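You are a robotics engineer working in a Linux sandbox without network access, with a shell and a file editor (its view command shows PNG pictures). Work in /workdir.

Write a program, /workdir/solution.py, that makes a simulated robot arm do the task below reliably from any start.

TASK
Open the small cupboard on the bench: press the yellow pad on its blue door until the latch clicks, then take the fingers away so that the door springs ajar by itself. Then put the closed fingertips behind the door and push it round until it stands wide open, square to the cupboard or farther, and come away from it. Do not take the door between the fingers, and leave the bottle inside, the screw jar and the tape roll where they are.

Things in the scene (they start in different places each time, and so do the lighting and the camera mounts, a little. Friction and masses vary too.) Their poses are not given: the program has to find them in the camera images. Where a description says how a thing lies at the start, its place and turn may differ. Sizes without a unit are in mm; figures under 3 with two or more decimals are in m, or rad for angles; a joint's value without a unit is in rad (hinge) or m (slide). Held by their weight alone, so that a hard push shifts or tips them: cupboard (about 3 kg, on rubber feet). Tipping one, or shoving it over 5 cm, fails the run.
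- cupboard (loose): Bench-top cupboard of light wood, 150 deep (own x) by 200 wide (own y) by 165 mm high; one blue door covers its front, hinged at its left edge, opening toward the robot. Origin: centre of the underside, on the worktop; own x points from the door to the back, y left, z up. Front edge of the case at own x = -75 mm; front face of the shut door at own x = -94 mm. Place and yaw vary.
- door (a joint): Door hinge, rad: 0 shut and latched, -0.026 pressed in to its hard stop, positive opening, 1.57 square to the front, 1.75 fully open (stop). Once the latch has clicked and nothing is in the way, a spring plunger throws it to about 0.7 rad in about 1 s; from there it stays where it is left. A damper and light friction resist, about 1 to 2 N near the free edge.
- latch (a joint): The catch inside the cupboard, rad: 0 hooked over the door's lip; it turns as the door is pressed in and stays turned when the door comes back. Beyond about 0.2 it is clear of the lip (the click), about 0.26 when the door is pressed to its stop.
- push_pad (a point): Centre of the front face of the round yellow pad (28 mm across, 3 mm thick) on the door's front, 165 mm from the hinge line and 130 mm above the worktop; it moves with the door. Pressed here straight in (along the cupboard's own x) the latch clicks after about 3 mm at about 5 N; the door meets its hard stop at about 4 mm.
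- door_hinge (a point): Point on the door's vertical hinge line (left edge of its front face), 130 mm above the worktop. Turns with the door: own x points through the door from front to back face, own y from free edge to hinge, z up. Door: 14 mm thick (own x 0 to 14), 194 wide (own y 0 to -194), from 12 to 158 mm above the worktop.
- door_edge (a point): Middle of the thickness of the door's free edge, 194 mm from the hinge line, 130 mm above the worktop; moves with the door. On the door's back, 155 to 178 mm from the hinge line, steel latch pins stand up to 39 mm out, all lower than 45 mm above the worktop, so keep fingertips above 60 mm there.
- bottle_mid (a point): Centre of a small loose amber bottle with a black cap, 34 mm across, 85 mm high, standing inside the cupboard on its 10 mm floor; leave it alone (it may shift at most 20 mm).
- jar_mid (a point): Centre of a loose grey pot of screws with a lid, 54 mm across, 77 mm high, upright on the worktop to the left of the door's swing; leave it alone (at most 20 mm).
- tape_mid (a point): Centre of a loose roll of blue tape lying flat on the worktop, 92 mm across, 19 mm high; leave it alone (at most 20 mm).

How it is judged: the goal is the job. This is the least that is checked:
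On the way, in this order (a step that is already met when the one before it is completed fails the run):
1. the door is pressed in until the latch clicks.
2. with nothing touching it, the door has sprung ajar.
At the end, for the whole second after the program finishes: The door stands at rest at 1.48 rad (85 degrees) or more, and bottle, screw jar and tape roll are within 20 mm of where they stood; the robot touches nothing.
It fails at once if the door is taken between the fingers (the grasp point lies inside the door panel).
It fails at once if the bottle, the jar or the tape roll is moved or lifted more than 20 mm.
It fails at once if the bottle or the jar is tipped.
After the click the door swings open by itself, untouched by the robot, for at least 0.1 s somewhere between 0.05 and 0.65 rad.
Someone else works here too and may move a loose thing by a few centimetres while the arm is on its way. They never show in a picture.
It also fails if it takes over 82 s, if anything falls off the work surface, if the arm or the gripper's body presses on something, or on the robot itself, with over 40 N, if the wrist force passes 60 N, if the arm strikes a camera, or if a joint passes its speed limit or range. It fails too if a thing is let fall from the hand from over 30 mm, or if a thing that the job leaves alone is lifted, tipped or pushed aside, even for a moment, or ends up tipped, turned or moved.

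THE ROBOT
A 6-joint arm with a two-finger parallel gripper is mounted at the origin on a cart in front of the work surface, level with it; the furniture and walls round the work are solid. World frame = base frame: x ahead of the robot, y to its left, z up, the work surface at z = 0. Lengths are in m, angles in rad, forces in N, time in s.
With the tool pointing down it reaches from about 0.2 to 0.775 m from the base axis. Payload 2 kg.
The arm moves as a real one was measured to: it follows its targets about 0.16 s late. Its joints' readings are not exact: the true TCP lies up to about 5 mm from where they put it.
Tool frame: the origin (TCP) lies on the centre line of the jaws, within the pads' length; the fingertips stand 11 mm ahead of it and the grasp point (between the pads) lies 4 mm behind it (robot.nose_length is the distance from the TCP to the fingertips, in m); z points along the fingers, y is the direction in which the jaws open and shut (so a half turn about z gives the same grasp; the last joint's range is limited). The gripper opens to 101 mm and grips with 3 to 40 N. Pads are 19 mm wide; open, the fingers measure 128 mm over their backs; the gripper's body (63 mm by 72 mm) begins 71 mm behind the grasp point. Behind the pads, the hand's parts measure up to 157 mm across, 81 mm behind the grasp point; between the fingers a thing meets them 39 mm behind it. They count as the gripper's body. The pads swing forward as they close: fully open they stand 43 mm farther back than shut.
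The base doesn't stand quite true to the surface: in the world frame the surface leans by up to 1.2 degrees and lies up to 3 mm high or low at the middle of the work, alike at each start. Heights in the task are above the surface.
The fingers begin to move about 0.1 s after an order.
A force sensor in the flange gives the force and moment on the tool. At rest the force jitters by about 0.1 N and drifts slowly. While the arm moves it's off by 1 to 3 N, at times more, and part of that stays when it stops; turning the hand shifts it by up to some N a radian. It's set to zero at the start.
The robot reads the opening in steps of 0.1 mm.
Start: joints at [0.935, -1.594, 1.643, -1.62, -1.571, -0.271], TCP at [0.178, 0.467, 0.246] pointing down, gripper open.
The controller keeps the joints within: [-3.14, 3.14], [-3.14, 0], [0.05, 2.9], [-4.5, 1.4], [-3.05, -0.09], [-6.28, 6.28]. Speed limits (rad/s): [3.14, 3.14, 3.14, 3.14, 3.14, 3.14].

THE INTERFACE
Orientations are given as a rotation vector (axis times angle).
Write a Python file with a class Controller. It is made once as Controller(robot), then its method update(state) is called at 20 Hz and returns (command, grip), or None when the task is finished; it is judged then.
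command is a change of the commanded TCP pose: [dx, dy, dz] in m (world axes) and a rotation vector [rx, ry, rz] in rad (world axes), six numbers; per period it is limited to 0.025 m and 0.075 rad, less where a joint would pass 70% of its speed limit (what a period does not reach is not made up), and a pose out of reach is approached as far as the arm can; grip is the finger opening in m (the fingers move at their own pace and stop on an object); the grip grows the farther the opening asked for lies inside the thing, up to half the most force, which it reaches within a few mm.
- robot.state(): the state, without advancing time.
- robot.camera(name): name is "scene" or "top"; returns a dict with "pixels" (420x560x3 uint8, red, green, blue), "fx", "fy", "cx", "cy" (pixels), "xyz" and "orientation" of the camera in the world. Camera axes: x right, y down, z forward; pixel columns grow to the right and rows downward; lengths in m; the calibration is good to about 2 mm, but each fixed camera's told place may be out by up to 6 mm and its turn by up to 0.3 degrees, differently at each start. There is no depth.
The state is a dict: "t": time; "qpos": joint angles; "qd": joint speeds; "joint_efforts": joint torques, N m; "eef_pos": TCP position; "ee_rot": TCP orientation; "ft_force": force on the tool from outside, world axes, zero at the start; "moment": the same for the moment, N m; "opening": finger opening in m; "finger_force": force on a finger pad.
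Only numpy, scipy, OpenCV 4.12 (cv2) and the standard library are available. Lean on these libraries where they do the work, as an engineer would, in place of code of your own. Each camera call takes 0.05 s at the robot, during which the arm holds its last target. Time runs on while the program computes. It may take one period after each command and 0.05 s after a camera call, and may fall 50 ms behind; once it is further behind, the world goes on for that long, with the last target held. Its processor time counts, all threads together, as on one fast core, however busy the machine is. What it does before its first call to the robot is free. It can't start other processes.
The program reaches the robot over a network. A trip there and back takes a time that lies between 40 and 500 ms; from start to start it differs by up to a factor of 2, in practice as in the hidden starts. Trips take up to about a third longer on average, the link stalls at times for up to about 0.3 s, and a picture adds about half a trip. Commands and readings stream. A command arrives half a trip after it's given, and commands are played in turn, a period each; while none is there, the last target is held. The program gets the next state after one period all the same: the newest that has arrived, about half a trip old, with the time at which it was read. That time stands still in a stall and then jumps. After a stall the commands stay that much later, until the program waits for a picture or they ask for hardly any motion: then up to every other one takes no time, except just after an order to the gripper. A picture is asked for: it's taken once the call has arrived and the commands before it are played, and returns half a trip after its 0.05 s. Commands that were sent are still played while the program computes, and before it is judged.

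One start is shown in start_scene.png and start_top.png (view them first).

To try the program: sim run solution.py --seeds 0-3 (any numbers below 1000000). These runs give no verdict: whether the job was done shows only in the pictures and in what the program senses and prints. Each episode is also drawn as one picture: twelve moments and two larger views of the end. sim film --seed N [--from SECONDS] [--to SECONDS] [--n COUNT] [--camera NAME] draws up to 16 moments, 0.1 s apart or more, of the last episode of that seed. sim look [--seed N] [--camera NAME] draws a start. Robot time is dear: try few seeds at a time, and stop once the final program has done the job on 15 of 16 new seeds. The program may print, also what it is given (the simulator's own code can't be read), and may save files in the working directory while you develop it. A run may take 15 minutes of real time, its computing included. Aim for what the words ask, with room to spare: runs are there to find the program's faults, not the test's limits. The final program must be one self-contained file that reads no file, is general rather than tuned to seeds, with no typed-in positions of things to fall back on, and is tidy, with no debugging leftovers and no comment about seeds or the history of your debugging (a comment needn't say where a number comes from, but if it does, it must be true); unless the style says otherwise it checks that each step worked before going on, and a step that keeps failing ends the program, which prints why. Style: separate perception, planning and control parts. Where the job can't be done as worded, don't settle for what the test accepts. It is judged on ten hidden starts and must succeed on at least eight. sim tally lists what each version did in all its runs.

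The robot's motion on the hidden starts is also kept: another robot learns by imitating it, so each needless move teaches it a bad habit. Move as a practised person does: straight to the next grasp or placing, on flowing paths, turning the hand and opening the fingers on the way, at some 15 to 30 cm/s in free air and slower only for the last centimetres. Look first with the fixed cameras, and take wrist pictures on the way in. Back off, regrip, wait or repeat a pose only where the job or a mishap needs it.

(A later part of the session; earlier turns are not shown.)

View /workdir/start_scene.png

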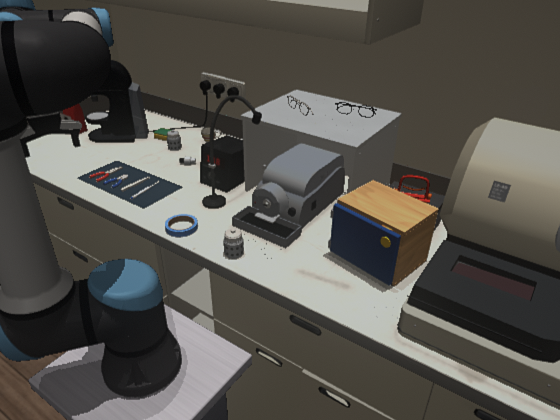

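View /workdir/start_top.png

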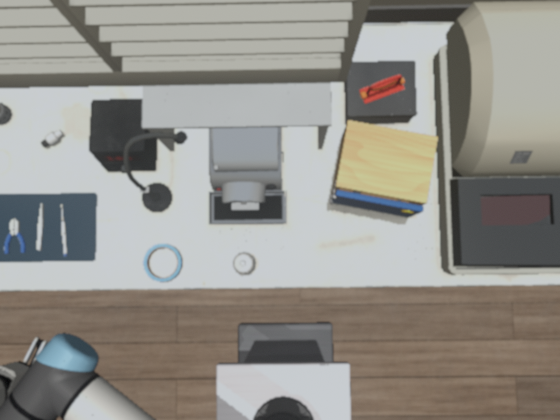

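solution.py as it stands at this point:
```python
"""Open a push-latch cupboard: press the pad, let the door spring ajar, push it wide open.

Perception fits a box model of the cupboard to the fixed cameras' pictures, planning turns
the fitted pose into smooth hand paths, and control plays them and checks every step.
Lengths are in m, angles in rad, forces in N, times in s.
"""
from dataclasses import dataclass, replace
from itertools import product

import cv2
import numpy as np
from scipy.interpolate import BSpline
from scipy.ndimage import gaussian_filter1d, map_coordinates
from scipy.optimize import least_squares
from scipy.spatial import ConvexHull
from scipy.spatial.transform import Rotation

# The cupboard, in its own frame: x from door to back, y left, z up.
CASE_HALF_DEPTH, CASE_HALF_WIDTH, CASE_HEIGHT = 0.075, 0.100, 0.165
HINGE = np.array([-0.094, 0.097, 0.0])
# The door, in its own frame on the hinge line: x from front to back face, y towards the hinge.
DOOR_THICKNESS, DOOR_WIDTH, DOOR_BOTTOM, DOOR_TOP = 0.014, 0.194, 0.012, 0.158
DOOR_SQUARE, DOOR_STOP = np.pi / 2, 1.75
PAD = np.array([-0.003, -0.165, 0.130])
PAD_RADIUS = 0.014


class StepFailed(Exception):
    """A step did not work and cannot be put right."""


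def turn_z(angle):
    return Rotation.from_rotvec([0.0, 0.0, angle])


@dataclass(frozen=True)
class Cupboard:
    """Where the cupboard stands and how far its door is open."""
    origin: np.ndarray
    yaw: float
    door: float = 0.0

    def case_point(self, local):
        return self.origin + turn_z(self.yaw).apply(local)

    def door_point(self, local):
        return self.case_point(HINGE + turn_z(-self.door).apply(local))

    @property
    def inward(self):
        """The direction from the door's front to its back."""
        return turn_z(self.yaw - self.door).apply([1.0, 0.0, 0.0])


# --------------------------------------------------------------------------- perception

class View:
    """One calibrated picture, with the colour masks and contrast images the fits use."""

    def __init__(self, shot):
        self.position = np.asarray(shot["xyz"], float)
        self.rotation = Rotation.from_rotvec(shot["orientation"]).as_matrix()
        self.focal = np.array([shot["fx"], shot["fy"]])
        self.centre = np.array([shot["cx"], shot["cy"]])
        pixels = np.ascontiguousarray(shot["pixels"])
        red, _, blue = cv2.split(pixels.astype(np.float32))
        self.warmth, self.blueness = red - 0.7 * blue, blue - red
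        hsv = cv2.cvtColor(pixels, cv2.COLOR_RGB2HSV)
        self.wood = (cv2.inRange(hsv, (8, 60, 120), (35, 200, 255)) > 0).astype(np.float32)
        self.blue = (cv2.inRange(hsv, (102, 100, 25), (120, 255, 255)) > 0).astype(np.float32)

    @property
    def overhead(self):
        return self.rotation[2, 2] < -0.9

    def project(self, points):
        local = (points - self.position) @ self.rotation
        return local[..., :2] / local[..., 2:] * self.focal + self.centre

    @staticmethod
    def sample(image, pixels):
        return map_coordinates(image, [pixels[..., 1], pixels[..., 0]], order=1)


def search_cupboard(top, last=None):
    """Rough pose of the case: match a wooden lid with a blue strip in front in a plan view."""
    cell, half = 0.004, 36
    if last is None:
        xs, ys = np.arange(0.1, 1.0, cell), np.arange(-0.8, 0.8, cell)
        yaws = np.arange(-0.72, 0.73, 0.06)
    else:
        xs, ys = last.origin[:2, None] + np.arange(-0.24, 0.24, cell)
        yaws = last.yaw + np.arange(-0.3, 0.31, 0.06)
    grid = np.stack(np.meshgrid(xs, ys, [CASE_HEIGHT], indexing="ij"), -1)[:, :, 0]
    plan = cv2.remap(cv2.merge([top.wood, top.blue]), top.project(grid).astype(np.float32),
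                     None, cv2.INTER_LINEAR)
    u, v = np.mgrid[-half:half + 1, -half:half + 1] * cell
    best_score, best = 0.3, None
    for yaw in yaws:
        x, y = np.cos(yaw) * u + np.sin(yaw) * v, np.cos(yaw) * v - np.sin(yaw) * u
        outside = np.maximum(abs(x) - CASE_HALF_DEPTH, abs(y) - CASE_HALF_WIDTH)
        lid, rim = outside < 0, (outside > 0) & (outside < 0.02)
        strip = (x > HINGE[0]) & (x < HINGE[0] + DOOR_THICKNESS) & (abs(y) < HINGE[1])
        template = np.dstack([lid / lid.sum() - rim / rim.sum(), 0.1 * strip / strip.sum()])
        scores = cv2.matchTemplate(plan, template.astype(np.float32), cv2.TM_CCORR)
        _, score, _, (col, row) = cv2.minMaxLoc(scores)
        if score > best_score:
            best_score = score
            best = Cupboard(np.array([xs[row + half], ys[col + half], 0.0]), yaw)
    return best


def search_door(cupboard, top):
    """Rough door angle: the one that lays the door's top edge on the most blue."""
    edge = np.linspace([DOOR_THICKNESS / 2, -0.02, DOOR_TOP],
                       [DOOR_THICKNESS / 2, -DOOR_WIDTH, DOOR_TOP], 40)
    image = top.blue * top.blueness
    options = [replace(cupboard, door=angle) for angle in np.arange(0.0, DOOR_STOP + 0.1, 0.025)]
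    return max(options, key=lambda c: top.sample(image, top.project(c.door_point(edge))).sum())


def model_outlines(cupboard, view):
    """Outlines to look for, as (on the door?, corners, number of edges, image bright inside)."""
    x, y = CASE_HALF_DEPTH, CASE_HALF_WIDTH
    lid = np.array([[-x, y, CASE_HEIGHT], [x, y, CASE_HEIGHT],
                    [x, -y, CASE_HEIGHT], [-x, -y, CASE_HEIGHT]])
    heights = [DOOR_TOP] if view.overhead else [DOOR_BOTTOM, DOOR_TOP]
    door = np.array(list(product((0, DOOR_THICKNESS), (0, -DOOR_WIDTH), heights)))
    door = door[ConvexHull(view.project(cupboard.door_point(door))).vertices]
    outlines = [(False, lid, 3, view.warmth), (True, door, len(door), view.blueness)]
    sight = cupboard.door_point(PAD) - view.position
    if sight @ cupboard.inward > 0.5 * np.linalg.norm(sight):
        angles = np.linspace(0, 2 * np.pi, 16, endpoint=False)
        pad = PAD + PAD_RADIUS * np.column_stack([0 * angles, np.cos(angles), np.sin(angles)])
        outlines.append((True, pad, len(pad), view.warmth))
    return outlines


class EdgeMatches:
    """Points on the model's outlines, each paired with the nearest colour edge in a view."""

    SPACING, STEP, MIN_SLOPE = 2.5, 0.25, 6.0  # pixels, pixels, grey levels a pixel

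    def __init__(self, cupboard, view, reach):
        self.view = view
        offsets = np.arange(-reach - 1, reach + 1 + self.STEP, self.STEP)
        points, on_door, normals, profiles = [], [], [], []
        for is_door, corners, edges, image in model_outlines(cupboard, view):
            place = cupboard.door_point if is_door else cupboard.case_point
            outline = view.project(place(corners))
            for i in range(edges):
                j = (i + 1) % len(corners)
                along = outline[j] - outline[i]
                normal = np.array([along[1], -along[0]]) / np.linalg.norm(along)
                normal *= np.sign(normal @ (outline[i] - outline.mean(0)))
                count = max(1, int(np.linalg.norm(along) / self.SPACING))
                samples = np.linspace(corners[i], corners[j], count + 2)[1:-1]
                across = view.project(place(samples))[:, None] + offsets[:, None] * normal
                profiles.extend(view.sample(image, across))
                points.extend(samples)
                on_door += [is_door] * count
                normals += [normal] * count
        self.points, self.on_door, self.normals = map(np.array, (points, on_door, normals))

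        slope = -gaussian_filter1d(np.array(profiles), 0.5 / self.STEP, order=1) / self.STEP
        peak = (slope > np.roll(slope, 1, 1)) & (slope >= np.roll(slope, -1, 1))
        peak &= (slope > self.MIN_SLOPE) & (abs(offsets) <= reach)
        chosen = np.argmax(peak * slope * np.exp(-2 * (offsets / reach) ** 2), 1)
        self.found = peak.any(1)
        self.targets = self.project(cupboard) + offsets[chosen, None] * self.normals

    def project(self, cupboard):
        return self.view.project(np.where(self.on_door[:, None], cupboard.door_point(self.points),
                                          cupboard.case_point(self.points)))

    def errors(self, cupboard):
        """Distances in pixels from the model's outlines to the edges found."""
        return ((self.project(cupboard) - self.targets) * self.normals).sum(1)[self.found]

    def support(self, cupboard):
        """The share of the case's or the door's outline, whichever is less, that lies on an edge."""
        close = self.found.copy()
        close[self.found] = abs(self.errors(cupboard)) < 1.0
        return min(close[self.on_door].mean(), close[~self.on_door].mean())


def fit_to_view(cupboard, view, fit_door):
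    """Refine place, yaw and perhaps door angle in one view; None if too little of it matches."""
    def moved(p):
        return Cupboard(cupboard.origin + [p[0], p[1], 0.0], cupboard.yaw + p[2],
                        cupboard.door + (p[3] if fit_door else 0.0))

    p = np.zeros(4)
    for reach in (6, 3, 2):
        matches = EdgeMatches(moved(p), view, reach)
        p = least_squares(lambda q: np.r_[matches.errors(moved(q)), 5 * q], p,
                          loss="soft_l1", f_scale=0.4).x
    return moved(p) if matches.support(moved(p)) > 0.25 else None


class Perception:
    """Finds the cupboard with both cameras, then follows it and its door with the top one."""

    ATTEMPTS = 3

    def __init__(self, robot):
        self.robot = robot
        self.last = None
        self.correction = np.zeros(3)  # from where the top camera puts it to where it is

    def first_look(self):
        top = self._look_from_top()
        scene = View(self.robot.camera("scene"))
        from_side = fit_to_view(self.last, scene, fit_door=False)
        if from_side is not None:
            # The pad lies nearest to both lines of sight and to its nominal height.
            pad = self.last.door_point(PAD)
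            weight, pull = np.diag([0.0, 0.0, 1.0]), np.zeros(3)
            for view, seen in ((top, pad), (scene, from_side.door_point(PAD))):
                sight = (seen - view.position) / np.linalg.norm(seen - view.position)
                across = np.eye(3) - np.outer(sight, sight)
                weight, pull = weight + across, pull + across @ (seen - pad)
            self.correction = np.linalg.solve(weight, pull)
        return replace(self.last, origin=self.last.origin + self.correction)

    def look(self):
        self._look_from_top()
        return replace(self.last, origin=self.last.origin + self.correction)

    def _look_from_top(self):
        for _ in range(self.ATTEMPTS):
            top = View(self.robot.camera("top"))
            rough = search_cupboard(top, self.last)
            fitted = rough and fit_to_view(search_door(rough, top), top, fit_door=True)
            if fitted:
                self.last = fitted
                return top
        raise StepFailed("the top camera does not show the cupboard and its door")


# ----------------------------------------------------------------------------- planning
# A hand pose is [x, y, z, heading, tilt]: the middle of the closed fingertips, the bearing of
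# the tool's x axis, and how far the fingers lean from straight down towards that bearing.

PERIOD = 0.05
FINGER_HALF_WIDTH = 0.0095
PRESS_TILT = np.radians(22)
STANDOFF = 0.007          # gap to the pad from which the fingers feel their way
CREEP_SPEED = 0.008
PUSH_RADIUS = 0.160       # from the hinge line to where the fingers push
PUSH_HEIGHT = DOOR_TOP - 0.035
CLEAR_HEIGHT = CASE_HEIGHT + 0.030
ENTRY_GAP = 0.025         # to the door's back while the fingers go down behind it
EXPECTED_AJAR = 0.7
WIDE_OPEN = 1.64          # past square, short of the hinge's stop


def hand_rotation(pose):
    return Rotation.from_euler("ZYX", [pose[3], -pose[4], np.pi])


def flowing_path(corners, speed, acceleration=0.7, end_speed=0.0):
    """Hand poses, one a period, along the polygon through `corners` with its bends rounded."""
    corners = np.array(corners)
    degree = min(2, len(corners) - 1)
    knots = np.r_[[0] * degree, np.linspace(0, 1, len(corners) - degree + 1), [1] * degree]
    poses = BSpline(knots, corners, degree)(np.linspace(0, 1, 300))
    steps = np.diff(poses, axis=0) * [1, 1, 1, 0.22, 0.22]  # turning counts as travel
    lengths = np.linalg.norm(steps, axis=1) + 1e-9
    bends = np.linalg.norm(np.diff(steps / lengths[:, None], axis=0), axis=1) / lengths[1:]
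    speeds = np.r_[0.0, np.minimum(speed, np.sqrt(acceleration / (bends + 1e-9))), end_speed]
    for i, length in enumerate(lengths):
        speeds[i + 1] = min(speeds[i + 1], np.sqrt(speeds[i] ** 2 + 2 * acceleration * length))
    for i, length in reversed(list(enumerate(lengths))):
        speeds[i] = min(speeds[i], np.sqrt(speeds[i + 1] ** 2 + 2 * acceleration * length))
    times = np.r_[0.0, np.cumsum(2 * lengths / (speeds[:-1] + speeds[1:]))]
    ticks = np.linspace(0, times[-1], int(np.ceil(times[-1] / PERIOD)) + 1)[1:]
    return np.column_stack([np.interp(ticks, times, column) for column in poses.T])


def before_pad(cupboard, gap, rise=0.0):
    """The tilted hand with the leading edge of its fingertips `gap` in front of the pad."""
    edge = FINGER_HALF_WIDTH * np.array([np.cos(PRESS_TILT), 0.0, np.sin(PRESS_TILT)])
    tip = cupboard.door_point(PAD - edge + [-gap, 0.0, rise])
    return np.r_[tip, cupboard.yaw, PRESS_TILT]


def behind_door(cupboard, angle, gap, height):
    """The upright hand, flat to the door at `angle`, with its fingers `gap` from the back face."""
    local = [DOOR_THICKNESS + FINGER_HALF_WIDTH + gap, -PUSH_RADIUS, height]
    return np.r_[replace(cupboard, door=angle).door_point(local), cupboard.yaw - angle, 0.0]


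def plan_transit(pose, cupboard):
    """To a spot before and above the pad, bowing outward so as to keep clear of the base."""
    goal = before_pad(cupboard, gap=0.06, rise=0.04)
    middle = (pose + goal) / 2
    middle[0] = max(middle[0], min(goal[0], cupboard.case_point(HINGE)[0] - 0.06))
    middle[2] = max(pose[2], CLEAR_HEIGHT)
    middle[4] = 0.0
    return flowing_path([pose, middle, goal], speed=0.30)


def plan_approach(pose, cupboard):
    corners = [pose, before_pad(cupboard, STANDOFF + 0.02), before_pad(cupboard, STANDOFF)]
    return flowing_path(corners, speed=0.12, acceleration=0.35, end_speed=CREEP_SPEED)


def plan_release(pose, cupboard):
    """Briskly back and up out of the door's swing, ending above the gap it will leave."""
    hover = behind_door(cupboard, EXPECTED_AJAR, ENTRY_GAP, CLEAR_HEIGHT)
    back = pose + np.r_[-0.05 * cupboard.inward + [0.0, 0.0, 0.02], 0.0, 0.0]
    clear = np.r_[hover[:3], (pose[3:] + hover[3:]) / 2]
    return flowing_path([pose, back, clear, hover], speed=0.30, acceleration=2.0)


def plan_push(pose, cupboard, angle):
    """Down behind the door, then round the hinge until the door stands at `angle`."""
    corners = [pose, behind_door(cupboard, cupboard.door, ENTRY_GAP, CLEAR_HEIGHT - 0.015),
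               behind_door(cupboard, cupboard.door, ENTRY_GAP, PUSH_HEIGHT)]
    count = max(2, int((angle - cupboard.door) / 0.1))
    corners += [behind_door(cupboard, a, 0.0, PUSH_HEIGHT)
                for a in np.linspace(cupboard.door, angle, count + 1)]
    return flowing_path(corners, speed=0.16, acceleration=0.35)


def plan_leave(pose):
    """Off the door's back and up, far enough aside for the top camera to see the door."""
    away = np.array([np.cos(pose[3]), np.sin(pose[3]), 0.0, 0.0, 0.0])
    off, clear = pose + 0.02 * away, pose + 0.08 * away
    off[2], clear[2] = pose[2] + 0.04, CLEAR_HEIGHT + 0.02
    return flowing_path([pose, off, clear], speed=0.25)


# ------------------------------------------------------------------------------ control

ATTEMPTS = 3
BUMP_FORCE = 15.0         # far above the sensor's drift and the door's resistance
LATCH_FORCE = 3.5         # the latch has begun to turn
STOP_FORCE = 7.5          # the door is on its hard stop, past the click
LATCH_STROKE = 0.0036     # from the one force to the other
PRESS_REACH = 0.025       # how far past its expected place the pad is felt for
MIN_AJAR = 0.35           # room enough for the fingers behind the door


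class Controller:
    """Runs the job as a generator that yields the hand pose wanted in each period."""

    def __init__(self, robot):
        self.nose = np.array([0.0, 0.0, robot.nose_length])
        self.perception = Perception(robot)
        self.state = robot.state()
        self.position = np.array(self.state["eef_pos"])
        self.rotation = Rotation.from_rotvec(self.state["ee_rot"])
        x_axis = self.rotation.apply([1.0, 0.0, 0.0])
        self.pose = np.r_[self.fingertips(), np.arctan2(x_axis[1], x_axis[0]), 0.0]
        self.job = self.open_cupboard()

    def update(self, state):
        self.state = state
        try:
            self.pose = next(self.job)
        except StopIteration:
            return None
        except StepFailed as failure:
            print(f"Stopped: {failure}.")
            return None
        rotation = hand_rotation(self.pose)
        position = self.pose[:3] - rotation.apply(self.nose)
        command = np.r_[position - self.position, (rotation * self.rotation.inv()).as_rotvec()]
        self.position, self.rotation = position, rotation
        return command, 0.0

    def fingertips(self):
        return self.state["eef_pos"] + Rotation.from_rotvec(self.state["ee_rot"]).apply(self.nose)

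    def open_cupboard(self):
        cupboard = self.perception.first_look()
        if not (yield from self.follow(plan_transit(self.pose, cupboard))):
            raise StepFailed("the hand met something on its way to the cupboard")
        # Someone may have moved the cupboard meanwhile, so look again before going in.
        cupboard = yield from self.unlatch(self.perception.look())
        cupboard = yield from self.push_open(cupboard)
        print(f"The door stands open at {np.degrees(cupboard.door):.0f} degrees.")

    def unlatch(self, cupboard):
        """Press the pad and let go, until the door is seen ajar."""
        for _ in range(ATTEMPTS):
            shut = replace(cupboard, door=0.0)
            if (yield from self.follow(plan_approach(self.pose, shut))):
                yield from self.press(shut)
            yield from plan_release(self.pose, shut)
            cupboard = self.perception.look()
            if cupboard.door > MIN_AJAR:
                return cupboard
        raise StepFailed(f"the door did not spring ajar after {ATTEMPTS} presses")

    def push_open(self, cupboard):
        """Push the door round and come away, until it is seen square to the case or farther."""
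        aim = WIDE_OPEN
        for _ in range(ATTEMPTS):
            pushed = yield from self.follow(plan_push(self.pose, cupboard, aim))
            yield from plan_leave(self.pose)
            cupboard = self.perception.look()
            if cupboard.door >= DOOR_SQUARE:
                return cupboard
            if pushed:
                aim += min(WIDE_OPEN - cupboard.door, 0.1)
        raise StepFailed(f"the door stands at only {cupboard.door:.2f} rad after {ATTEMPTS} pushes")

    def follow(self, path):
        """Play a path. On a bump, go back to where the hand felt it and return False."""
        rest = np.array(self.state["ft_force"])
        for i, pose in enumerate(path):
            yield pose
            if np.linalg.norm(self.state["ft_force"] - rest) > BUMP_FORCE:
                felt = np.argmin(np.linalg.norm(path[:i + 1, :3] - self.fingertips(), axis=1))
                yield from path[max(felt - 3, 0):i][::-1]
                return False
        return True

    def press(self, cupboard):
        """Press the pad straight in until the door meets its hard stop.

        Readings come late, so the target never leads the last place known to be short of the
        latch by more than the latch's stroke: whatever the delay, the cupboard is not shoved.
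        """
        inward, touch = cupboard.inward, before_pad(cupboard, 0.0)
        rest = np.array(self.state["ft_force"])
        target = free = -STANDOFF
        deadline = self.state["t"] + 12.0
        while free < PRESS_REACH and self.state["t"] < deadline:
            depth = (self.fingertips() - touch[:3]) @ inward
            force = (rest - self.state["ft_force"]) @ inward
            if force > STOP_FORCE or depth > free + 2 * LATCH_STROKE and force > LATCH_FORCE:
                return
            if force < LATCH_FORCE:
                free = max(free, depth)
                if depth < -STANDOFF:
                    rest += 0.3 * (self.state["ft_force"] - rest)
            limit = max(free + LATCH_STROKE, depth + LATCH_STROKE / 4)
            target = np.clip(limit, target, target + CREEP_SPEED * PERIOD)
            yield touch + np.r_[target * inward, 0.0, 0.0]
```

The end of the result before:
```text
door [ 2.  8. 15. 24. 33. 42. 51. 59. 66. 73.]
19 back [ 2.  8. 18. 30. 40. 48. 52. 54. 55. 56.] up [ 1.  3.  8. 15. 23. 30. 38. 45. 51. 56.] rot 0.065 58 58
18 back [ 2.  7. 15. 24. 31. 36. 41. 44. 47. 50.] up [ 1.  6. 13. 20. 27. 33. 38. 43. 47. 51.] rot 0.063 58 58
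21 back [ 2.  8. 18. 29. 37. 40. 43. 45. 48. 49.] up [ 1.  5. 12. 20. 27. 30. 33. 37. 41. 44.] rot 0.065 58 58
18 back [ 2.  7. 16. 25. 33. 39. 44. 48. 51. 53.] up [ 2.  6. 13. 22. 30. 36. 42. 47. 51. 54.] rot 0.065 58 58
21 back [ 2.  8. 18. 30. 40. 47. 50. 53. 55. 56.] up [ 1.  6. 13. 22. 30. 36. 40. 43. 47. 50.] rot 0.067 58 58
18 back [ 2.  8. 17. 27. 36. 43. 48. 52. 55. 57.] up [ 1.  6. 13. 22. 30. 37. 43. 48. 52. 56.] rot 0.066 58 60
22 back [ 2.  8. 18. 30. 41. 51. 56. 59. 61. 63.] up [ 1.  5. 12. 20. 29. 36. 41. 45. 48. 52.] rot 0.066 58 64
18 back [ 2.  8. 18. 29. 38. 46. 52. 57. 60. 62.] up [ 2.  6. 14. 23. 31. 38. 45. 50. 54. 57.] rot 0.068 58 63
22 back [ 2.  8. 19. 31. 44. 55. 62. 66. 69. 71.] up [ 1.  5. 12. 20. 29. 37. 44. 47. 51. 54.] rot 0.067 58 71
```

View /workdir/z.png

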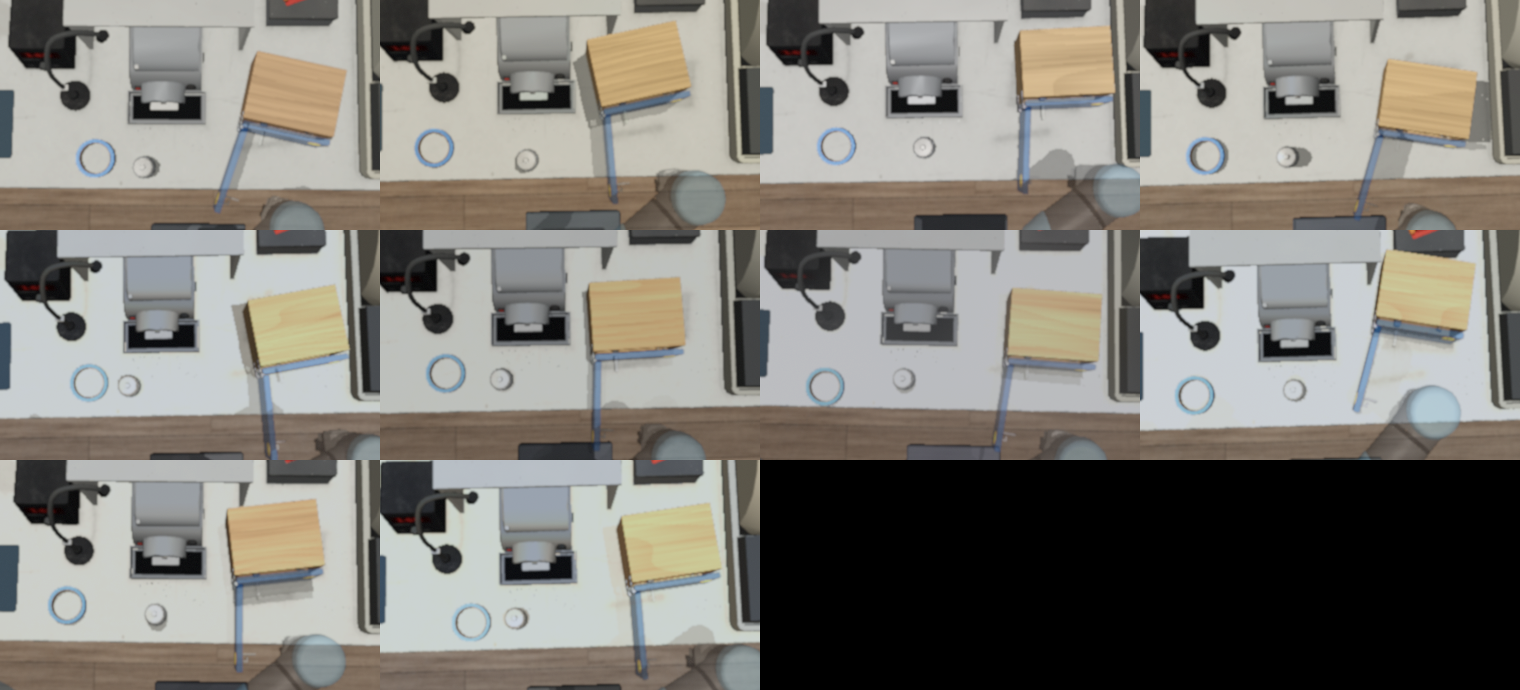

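```bash
cd /workdir; python3 - <<'E'
s=open('part2.py').read()
s=s.replace('''    back = pose + np.r_[-0.05 * cupboard.inward + [0.0, 0.0, 0.02], 0.0, 0.0]
    clear = np.r_[hover[:3], (pose[3:] + hover[3:]) / 2]
    return flowing_path([pose, back, clear, hover], speed=0.30, acceleration=2.0)
''','''    back = np.r_[pose[:2] - 0.085 * cupboard.inward[:2], CLEAR_HEIGHT - 0.005, pose[3:]]
    return flowing_path([pose, back, hover], speed=0.30, acceleration=2.0)
''')
s=s.replace("STANDOFF = 0.007 ","STANDOFF = 0.008 ")
s=s.replace("self.perception.look()","self.look()").replace("        self.nose = np","        self.robot = robot\n        self.nose = np")
s=s.replace('''    def open_cupboard(self):''','''    def look(self):
        """Find the cupboard afresh; a picture takes a while, so renew the readings too."""
        cupboard = self.perception.look()
        self.state = self.robot.state()
        return cupboard

    def open_cupboard(self):''')
s=s.replace("LATCH_STROKE = 0.0036     # from the one force to the other","LATCH_STROKE = 0.0036     # travel that takes the fingers from the one force to the other")
s=s.replace("PRESS_REACH = 0.025 ","PRESS_TIME = 10.0\nPRESS_REACH = 0.025 ").replace('+ 12.0','+ PRESS_TIME')
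s=s.replace('''            if force > STOP_FORCE or depth > free + 2 * LATCH_STROKE and force > LATCH_FORCE:
                return
            if force < LATCH_FORCE:
                free = max(free, depth)
                if depth < -STANDOFF:
                    rest += 0.3 * (self.state["ft_force"] - rest)
''','''            if force < LATCH_FORCE:
                free = max(free, depth)
                if depth < -STANDOFF:
                    rest += 0.3 * (self.state["ft_force"] - rest)
            elif force > STOP_FORCE or depth > free + 2 * LATCH_STROKE:
                return
''').replace('''        Readings come late, so the target never leads the last place known to be short of the
        latch by more than the latch's stroke: whatever the delay, the cupboard is not shoved.
''','''        Readings come late, so the target leads the last place known to be short of the latch
        by just the latch's stroke, and only inches on from there if the stop is not yet felt.
''')
open('part2.py','w').write(s)
E
cat part1.py part2.py > solution.py
cat solution.py hook.py - > dev.py <<'E'
_C2=Controller
class Controller(_C2):
    def __init__(s,r):
        super().__init__(r); s.n=0; s.m=0
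        f=s.perception.first_look
        def g():
            c=f(); d=np.array([0.035,0.03,0]); s.perception.last=replace(s.perception.last,origin=s.perception.last.origin+d,yaw=c.yaw+.12)
            return replace(c,origin=c.origin+d,yaw=c.yaw+.12)
        s.perception.first_look=g
    def press(s,c):
        s.n+=1
        if s.n>1: yield from super().press(c)
_pp=plan_push; _k=[0]
def plan_push(p,c,a):
    _k[0]+=1
    return _pp(p,c,a-(.2 if _k[0]==1 else .1))
E
sim run dev.py --seeds 10-11 | sed 's/np.float64//g;s/array//'
```

```text
seed 10: ran (24.62 s, 0.18 s of it while the program computed)
  peaks (forces smoothed over 0.04 s; joint_speed as a share of its limit): {'wrist_N': 13.96, 'joint_speed': 0.44}
  printed:
    fit top (([ 0.5874, -0.2329,  0.    ]), (-0.161), 'door', (-0.004)) sup 0.97
    fit scene (([ 0.6   , -0.2307,  0.    ]), (-0.162), 'door', (-0.004)) sup 0.88
    fit top (([ 0.5875, -0.2329,  0.    ]), (-0.161), 'door', (-0.003)) sup 0.99
    fit top (([ 0.5875, -0.2329,  0.    ]), (-0.161), 'door', (-0.003)) sup 0.99
    press 9.95-13.49 -0.5:1.7 -0.1:1.6 0.7:1.5 1.4:3.8 1.9:5.3 2.3:5.1 2.6:5.2 2.9:5.2 3.3:5.3 3.8:5.4 4.2:5.8 4.3:6.9 4.3:7.2 4.3:7.3 4.3:7.2 end 4.3:7.6 cmd 5.2 fz 4.4
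    fit top (([ 0.5874, -0.233 ,  0.    ]), (-0.158), 'door', (0.664)) sup 0.85
    fit top (([ 0.5874, -0.233 ,  0.    ]), (-0.16), 'door', (1.48)) sup 0.99
    fit top (([ 0.5875, -0.2329,  0.    ]), (-0.161), 'door', (1.68)) sup 0.96
    The door stands open at 96 degrees.
    data/r1799214152371.pkl corr [0.0021 0.0001 0.0028]
seed 11: ran (25.19 s, 0.18 s of it while the program computed)
  peaks (forces smoothed over 0.04 s; joint_speed as a share of its limit): {'wrist_N': 10.91, 'joint_speed': 0.44}
  printed:
    fit top (([ 0.5826, -0.2185,  0.    ]), (-0.203), 'door', (0.005)) sup 0.96
    fit scene (([ 0.5853, -0.2189,  0.    ]), (-0.212), 'door', (0.005)) sup 0.83
    fit top (([ 0.5826, -0.2184,  0.    ]), (-0.204), 'door', (0.005)) sup 0.92
    fit top (([ 0.5826, -0.2184,  0.    ]), (-0.203), 'door', (0.006)) sup 0.91
    press 9.82-14.07 3.6:0.3 4.4:0.3 5.1:0.0 5.7:-0.2 6.1:1.3 6.4:2.0 6.9:1.8 7.5:2.0 7.9:2.6 8.6:5.6 9.1:5.5 9.5:5.4 10.0:5.6 10.5:5.3 11.0:5.2 end 11.1:7.7 cmd 12.0 fz 4.1
    fit top (([ 0.5825, -0.2184,  0.    ]), (-0.201), 'door', (0.666)) sup 0.89
    fit top (([ 0.5826, -0.2179,  0.    ]), (-0.209), 'door', (1.445)) sup 0.74
    fit top (([ 0.5827, -0.2181,  0.    ]), (-0.209), 'door', (1.649)) sup 0.96
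    The door stands open at 94 degrees.
    data/r1799214153697.pkl corr [0.0004 0.     0.0005]
seed 10 drawn, picture: /workdir/pics/film_24_10.png
seed 11 drawn, picture: /workdir/pics/film_24_11.png
2 run
```

```bash
cd /workdir; sed -n '/^# -*- planning/,$p' solution.py; awk 'length>100' solution.py; python3 -m pyflakes solution.py 2>&1 | head
```

```bash
cd /workdir; sim run solution.py --seeds 100-107
```

```text
# ----------------------------------------------------------------------------- planning
# A hand pose is [x, y, z, heading, tilt]: the middle of the closed fingertips, the bearing of
# the tool's x axis, and how far the fingers lean from straight down towards that bearing.

PERIOD = 0.05
FINGER_HALF_WIDTH = 0.0095
PRESS_TILT = np.radians(22)
STANDOFF = 0.008          # gap to the pad from which the fingers feel their way
CREEP_SPEED = 0.008
PUSH_RADIUS = 0.160       # from the hinge line to where the fingers push
PUSH_HEIGHT = DOOR_TOP - 0.035
CLEAR_HEIGHT = CASE_HEIGHT + 0.030
ENTRY_GAP = 0.025         # to the door's back while the fingers go down behind it
EXPECTED_AJAR = 0.7
WIDE_OPEN = 1.64          # past square, short of the hinge's stop


def hand_rotation(pose):
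    return Rotation.from_euler("ZYX", [pose[3], -pose[4], np.pi])


def flowing_path(corners, speed, acceleration=0.7, end_speed=0.0):
    """Hand poses, one a period, along the polygon through `corners` with its bends rounded."""
    corners = np.array(corners)
    degree = min(2, len(corners) - 1)
    knots = np.r_[[0] * degree, np.linspace(0, 1, len(corners) - degree + 1), [1] * degree]
    poses = BSpline(knots, corners, degree)(np.linspace(0, 1, 300))
    steps = np.diff(poses, axis=0) * [1, 1, 1, 0.22, 0.22]  # turning counts as travel
    lengths = np.linalg.norm(steps, axis=1) + 1e-9
    bends = np.linalg.norm(np.diff(steps / lengths[:, None], axis=0), axis=1) / lengths[1:]
    speeds = np.r_[0.0, np.minimum(speed, np.sqrt(acceleration / (bends + 1e-9))), end_speed]
    for i, length in enumerate(lengths):
        speeds[i + 1] = min(speeds[i + 1], np.sqrt(speeds[i] ** 2 + 2 * acceleration * length))
    for i, length in reversed(list(enumerate(lengths))):
        speeds[i] = min(speeds[i], np.sqrt(speeds[i + 1] ** 2 + 2 * acceleration * length))
    times = np.r_[0.0, np.cumsum(2 * lengths / (speeds[:-1] + speeds[1:]))]
    ticks = np.linspace(0, times[-1], int(np.ceil(times[-1] / PERIOD)) + 1)[1:]
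    return np.column_stack([np.interp(ticks, times, column) for column in poses.T])


def before_pad(cupboard, gap, rise=0.0):
    """The tilted hand with the leading edge of its fingertips `gap` in front of the pad."""
    edge = FINGER_HALF_WIDTH * np.array([np.cos(PRESS_TILT), 0.0, np.sin(PRESS_TILT)])
    tip = cupboard.door_point(PAD - edge + [-gap, 0.0, rise])
    return np.r_[tip, cupboard.yaw, PRESS_TILT]


def behind_door(cupboard, angle, gap, height):
    """The upright hand, flat to the door at `angle`, with its fingers `gap` from the back face."""
    local = [DOOR_THICKNESS + FINGER_HALF_WIDTH + gap, -PUSH_RADIUS, height]
    return np.r_[replace(cupboard, door=angle).door_point(local), cupboard.yaw - angle, 0.0]


def plan_transit(pose, cupboard):
    """To a spot before and above the pad, bowing outward so as to keep clear of the base."""
    goal = before_pad(cupboard, gap=0.06, rise=0.04)
    middle = (pose + goal) / 2
    middle[0] = max(middle[0], min(goal[0], cupboard.case_point(HINGE)[0] - 0.06))
    middle[2] = max(pose[2], CLEAR_HEIGHT)
    middle[4] = 0.0
    return flowing_path([pose, middle, goal], speed=0.30)


def plan_approach(pose, cupboard):
    corners = [pose, before_pad(cupboard, STANDOFF + 0.02), before_pad(cupboard, STANDOFF)]
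    return flowing_path(corners, speed=0.12, acceleration=0.35, end_speed=CREEP_SPEED)


def plan_release(pose, cupboard):
    """Briskly back and up out of the door's swing, ending above the gap it will leave."""
    hover = behind_door(cupboard, EXPECTED_AJAR, ENTRY_GAP, CLEAR_HEIGHT)
    back = np.r_[pose[:2] - 0.085 * cupboard.inward[:2], CLEAR_HEIGHT - 0.005, pose[3:]]
    return flowing_path([pose, back, hover], speed=0.30, acceleration=2.0)


def plan_push(pose, cupboard, angle):
    """Down behind the door, then round the hinge until the door stands at `angle`."""
    corners = [pose, behind_door(cupboard, cupboard.door, ENTRY_GAP, CLEAR_HEIGHT - 0.015),
               behind_door(cupboard, cupboard.door, ENTRY_GAP, PUSH_HEIGHT)]
    count = max(2, int((angle - cupboard.door) / 0.1))
    corners += [behind_door(cupboard, a, 0.0, PUSH_HEIGHT)
                for a in np.linspace(cupboard.door, angle, count + 1)]
    return flowing_path(corners, speed=0.16, acceleration=0.35)


def plan_leave(pose):
    """Off the door's back and up, far enough aside for the top camera to see the door."""
    away = np.array([np.cos(pose[3]), np.sin(pose[3]), 0.0, 0.0, 0.0])
    off, clear = pose + 0.02 * away, pose + 0.08 * away
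    off[2], clear[2] = pose[2] + 0.04, CLEAR_HEIGHT + 0.02
    return flowing_path([pose, off, clear], speed=0.25)


# ------------------------------------------------------------------------------ control

ATTEMPTS = 3
BUMP_FORCE = 15.0         # far above the sensor's drift and the door's resistance
LATCH_FORCE = 3.5         # the latch has begun to turn
STOP_FORCE = 7.5          # the door is on its hard stop, past the click
LATCH_STROKE = 0.0036     # travel that takes the fingers from the one force to the other
PRESS_TIME = 10.0
PRESS_REACH = 0.025       # how far past its expected place the pad is felt for
MIN_AJAR = 0.35           # room enough for the fingers behind the door


class Controller:
    """Runs the job as a generator that yields the hand pose wanted in each period."""

    def __init__(self, robot):
        self.robot = robot
        self.nose = np.array([0.0, 0.0, robot.nose_length])
        self.perception = Perception(robot)
        self.state = robot.state()
        self.position = np.array(self.state["eef_pos"])
        self.rotation = Rotation.from_rotvec(self.state["ee_rot"])
        x_axis = self.rotation.apply([1.0, 0.0, 0.0])
        self.pose = np.r_[self.fingertips(), np.arctan2(x_axis[1], x_axis[0]), 0.0]
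        self.job = self.open_cupboard()

    def update(self, state):
        self.state = state
        try:
            self.pose = next(self.job)
        except StopIteration:
            return None
        except StepFailed as failure:
            print(f"Stopped: {failure}.")
            return None
        rotation = hand_rotation(self.pose)
        position = self.pose[:3] - rotation.apply(self.nose)
        command = np.r_[position - self.position, (rotation * self.rotation.inv()).as_rotvec()]
        self.position, self.rotation = position, rotation
        return command, 0.0

    def fingertips(self):
        return self.state["eef_pos"] + Rotation.from_rotvec(self.state["ee_rot"]).apply(self.nose)

    def look(self):
        """Find the cupboard afresh; a picture takes a while, so renew the readings too."""
        cupboard = self.perception.look()
        self.state = self.robot.state()
        return cupboard

    def open_cupboard(self):
        cupboard = self.perception.first_look()
        if not (yield from self.follow(plan_transit(self.pose, cupboard))):
            raise StepFailed("the hand met something on its way to the cupboard")
        # Someone may have moved the cupboard meanwhile, so look again before going in.
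        cupboard = yield from self.unlatch(self.look())
        cupboard = yield from self.push_open(cupboard)
        print(f"The door stands open at {np.degrees(cupboard.door):.0f} degrees.")

    def unlatch(self, cupboard):
        """Press the pad and let go, until the door is seen ajar."""
        for _ in range(ATTEMPTS):
            shut = replace(cupboard, door=0.0)
            if (yield from self.follow(plan_approach(self.pose, shut))):
                yield from self.press(shut)
            yield from plan_release(self.pose, shut)
            cupboard = self.look()
            if cupboard.door > MIN_AJAR:
                return cupboard
        raise StepFailed(f"the door did not spring ajar after {ATTEMPTS} presses")

    def push_open(self, cupboard):
        """Push the door round and come away, until it is seen square to the case or farther."""
        aim = WIDE_OPEN
        for _ in range(ATTEMPTS):
            pushed = yield from self.follow(plan_push(self.pose, cupboard, aim))
            yield from plan_leave(self.pose)
            cupboard = self.look()
            if cupboard.door >= DOOR_SQUARE:
                return cupboard
            if pushed:
                aim += min(WIDE_OPEN - cupboard.door, 0.1)
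        raise StepFailed(f"the door stands at only {cupboard.door:.2f} rad after {ATTEMPTS} pushes")

    def follow(self, path):
        """Play a path. On a bump, go back to where the hand felt it and return False."""
        rest = np.array(self.state["ft_force"])
        for i, pose in enumerate(path):
            yield pose
            if np.linalg.norm(self.state["ft_force"] - rest) > BUMP_FORCE:
                felt = np.argmin(np.linalg.norm(path[:i + 1, :3] - self.fingertips(), axis=1))
                yield from path[max(felt - 3, 0):i][::-1]
                return False
        return True

    def press(self, cupboard):
        """Press the pad straight in until the door meets its hard stop.

        Readings come late, so the target leads the last place known to be short of the latch
        by just the latch's stroke, and only inches on from there if the stop is not yet felt.
        """
        inward, touch = cupboard.inward, before_pad(cupboard, 0.0)
        rest = np.array(self.state["ft_force"])
        target = free = -STANDOFF
        deadline = self.state["t"] + PRESS_TIME
        while free < PRESS_REACH and self.state["t"] < deadline:
            depth = (self.fingertips() - touch[:3]) @ inward
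            force = (rest - self.state["ft_force"]) @ inward
            if force < LATCH_FORCE:
                free = max(free, depth)
                if depth < -STANDOFF:
                    rest += 0.3 * (self.state["ft_force"] - rest)
            elif force > STOP_FORCE or depth > free + 2 * LATCH_STROKE:
                return
            limit = max(free + LATCH_STROKE, depth + LATCH_STROKE / 4)
            target = np.clip(limit, target, target + CREEP_SPEED * PERIOD)
            yield touch + np.r_[target * inward, 0.0, 0.0]
        """The share of the case's or the door's outline, whichever is less, that lies on an edge."""
```

```text
seed 100: ran (15.73 s, 0.1 s of it while the program computed)
  peaks (forces smoothed over 0.04 s; joint_speed as a share of its limit): {'wrist_N': 11.65, 'joint_speed': 0.44}
  printed:
    The door stands open at 93 degrees.
seed 101: ran (15.04 s, 0.11 s of it while the program computed)
  peaks (forces smoothed over 0.04 s; joint_speed as a share of its limit): {'wrist_N': 11.1, 'joint_speed': 0.45}
  printed:
    The door stands open at 96 degrees.
seed 102: ran (15.4 s, 0.11 s of it while the program computed)
  peaks (forces smoothed over 0.04 s; joint_speed as a share of its limit): {'wrist_N': 11.56, 'joint_speed': 0.44}
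  printed:
    The door stands open at 96 degrees.
seed 103: ran (17.49 s, 0.1 s of it while the program computed)
  peaks (forces smoothed over 0.04 s; joint_speed as a share of its limit): {'wrist_N': 10.46, 'joint_speed': 0.49}
  printed:
    The door stands open at 99 degrees.
seed 104: ran (17.18 s, 0.08 s of it while the program computed)
  peaks (forces smoothed over 0.04 s; joint_speed as a share of its limit): {'wrist_N': 10.06, 'joint_speed': 0.42}
  printed:
    The door stands open at 95 degrees.
seed 105: ran (14.67 s, 0.08 s of it while the program computed)
  peaks (forces smoothed over 0.04 s; joint_speed as a share of its limit): {'wrist_N': 12.32, 'joint_speed': 0.47}
  printed:
    The door stands open at 98 degrees.
seed 106: ran (15.95 s, 0.1 s of it while the program computed)
  peaks (forces smoothed over 0.04 s; joint_speed as a share of its limit): {'wrist_N': 11.33, 'joint_speed': 0.48}
  printed:
    The door stands open at 95 degrees.
seed 107: ran (15.99 s, 0.08 s of it while the program computed)
  peaks (forces smoothed over 0.04 s; joint_speed as a share of its limit): {'wrist_N': 12.0, 'joint_speed': 0.46}
  printed:
    The door stands open at 94 degrees.
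seed 100 drawn, picture: /workdir/pics/film_32_100.png
seed 101 drawn, picture: /workdir/pics/film_32_101.png
seed 102 drawn, picture: /workdir/pics/film_32_102.png
seed 103 drawn, picture: /workdir/pics/film_32_103.png
seed 104 drawn, picture: /workdir/pics/film_32_104.png
seed 105 drawn, picture: /workdir/pics/film_32_105.png
seed 106 drawn, picture: /workdir/pics/film_32_106.png
seed 107 drawn, picture: /workdir/pics/film_32_107.png
8 run
```

```bash
cd /workdir; sim run solution.py --seeds 108-115 | grep -v drawn; sim tally; python3 - <<'E'
import cv2,glob,numpy as np
ims=[]
for s in range(100,116):
    im=cv2.imread(glob.glob(f'pics/film_*_{s}.png')[0])[675:]
    t=np.hstack([im[120:400,130:480],im[120:400,780:1080]]);cv2.putText(t,str(s),(5,20),0,.7,(0,0,255),2);ims.append(t)
ims+= [ims[0]*0]*2
cv2.imwrite('z.png',np.vstack([np.hstack(ims[i:i+3]) for i in range(0,18,3)]))
E
```

View /workdir/z.png

```text
seed 108: ran (16.02 s, 0.09 s of it while the program computed)
  peaks (forces smoothed over 0.04 s; joint_speed as a share of its limit): {'wrist_N': 10.22, 'joint_speed': 0.43}
  printed:
    The door stands open at 93 degrees.
seed 109: ran (15.04 s, 0.09 s of it while the program computed)
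  peaks (forces smoothed over 0.04 s; joint_speed as a share of its limit): {'wrist_N': 8.82, 'joint_speed': 0.44}
  printed:
    The door stands open at 94 degrees.
seed 110: ran (17.32 s, 0.09 s of it while the program computed)
  peaks (forces smoothed over 0.04 s; joint_speed as a share of its limit): {'wrist_N': 10.24, 'joint_speed': 0.44}
  printed:
    The door stands open at 94 degrees.
seed 111: ran (17.52 s, 0.1 s of it while the program computed)
  peaks (forces smoothed over 0.04 s; joint_speed as a share of its limit): {'wrist_N': 12.45, 'joint_speed': 0.46}
  printed:
    The door stands open at 94 degrees.
seed 112: ran (16.85 s, 0.08 s of it while the program computed)
  peaks (forces smoothed over 0.04 s; joint_speed as a share of its limit): {'wrist_N': 11.03, 'joint_speed': 0.46}
  printed:
    The door stands open at 96 degrees.
seed 113: ran (15.59 s, 0.08 s of it while the program computed)
  peaks (forces smoothed over 0.04 s; joint_speed as a share of its limit): {'wrist_N': 10.88, 'joint_speed': 0.47}
  printed:
    The door stands open at 97 degrees.
seed 114: ran (18.31 s, 0.1 s of it while the program computed)
  peaks (forces smoothed over 0.04 s; joint_speed as a share of its limit): {'wrist_N': 11.88, 'joint_speed': 0.44}
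  printed:
    The door stands open at 95 degrees.
seed 115: ran (15.69 s, 0.09 s of it while the program computed)
  peaks (forces smoothed over 0.04 s; joint_speed as a share of its limit): {'wrist_N': 11.39, 'joint_speed': 0.46}
  printed:
    The door stands open at 94 degrees.
8 run
version 1, probe.py: 12 runs, on seeds 0-11; peak wrist force 0 N, highest fall 0 mm, largest shift of a thing to be left alone 0 mm
version 2, dev.py: 1 runs, on seeds 0; peak wrist force 22 N, highest fall 0 mm, largest shift of a thing to be left alone 1 mm
version 3, dev.py: 3 runs, on seeds 1-3; peak wrist force 14 N, highest fall 0 mm, largest shift of a thing to be left alone 0 mm
version 4, dev.py: 6 runs, on seeds 4-9; peak wrist force 13 N, highest fall 0 mm, largest shift of a thing to be left alone 0 mm
version 5, dev.py: 2 runs, on seeds 10-11; peak wrist force 14 N, highest fall 0 mm, largest shift of a thing to be left alone 0 mm
version 6, solution.py as it stands: 16 runs, on seeds 100-115; peak wrist force 12 N, highest fall 0 mm, largest shift of a thing to be left alone 0 mm
```

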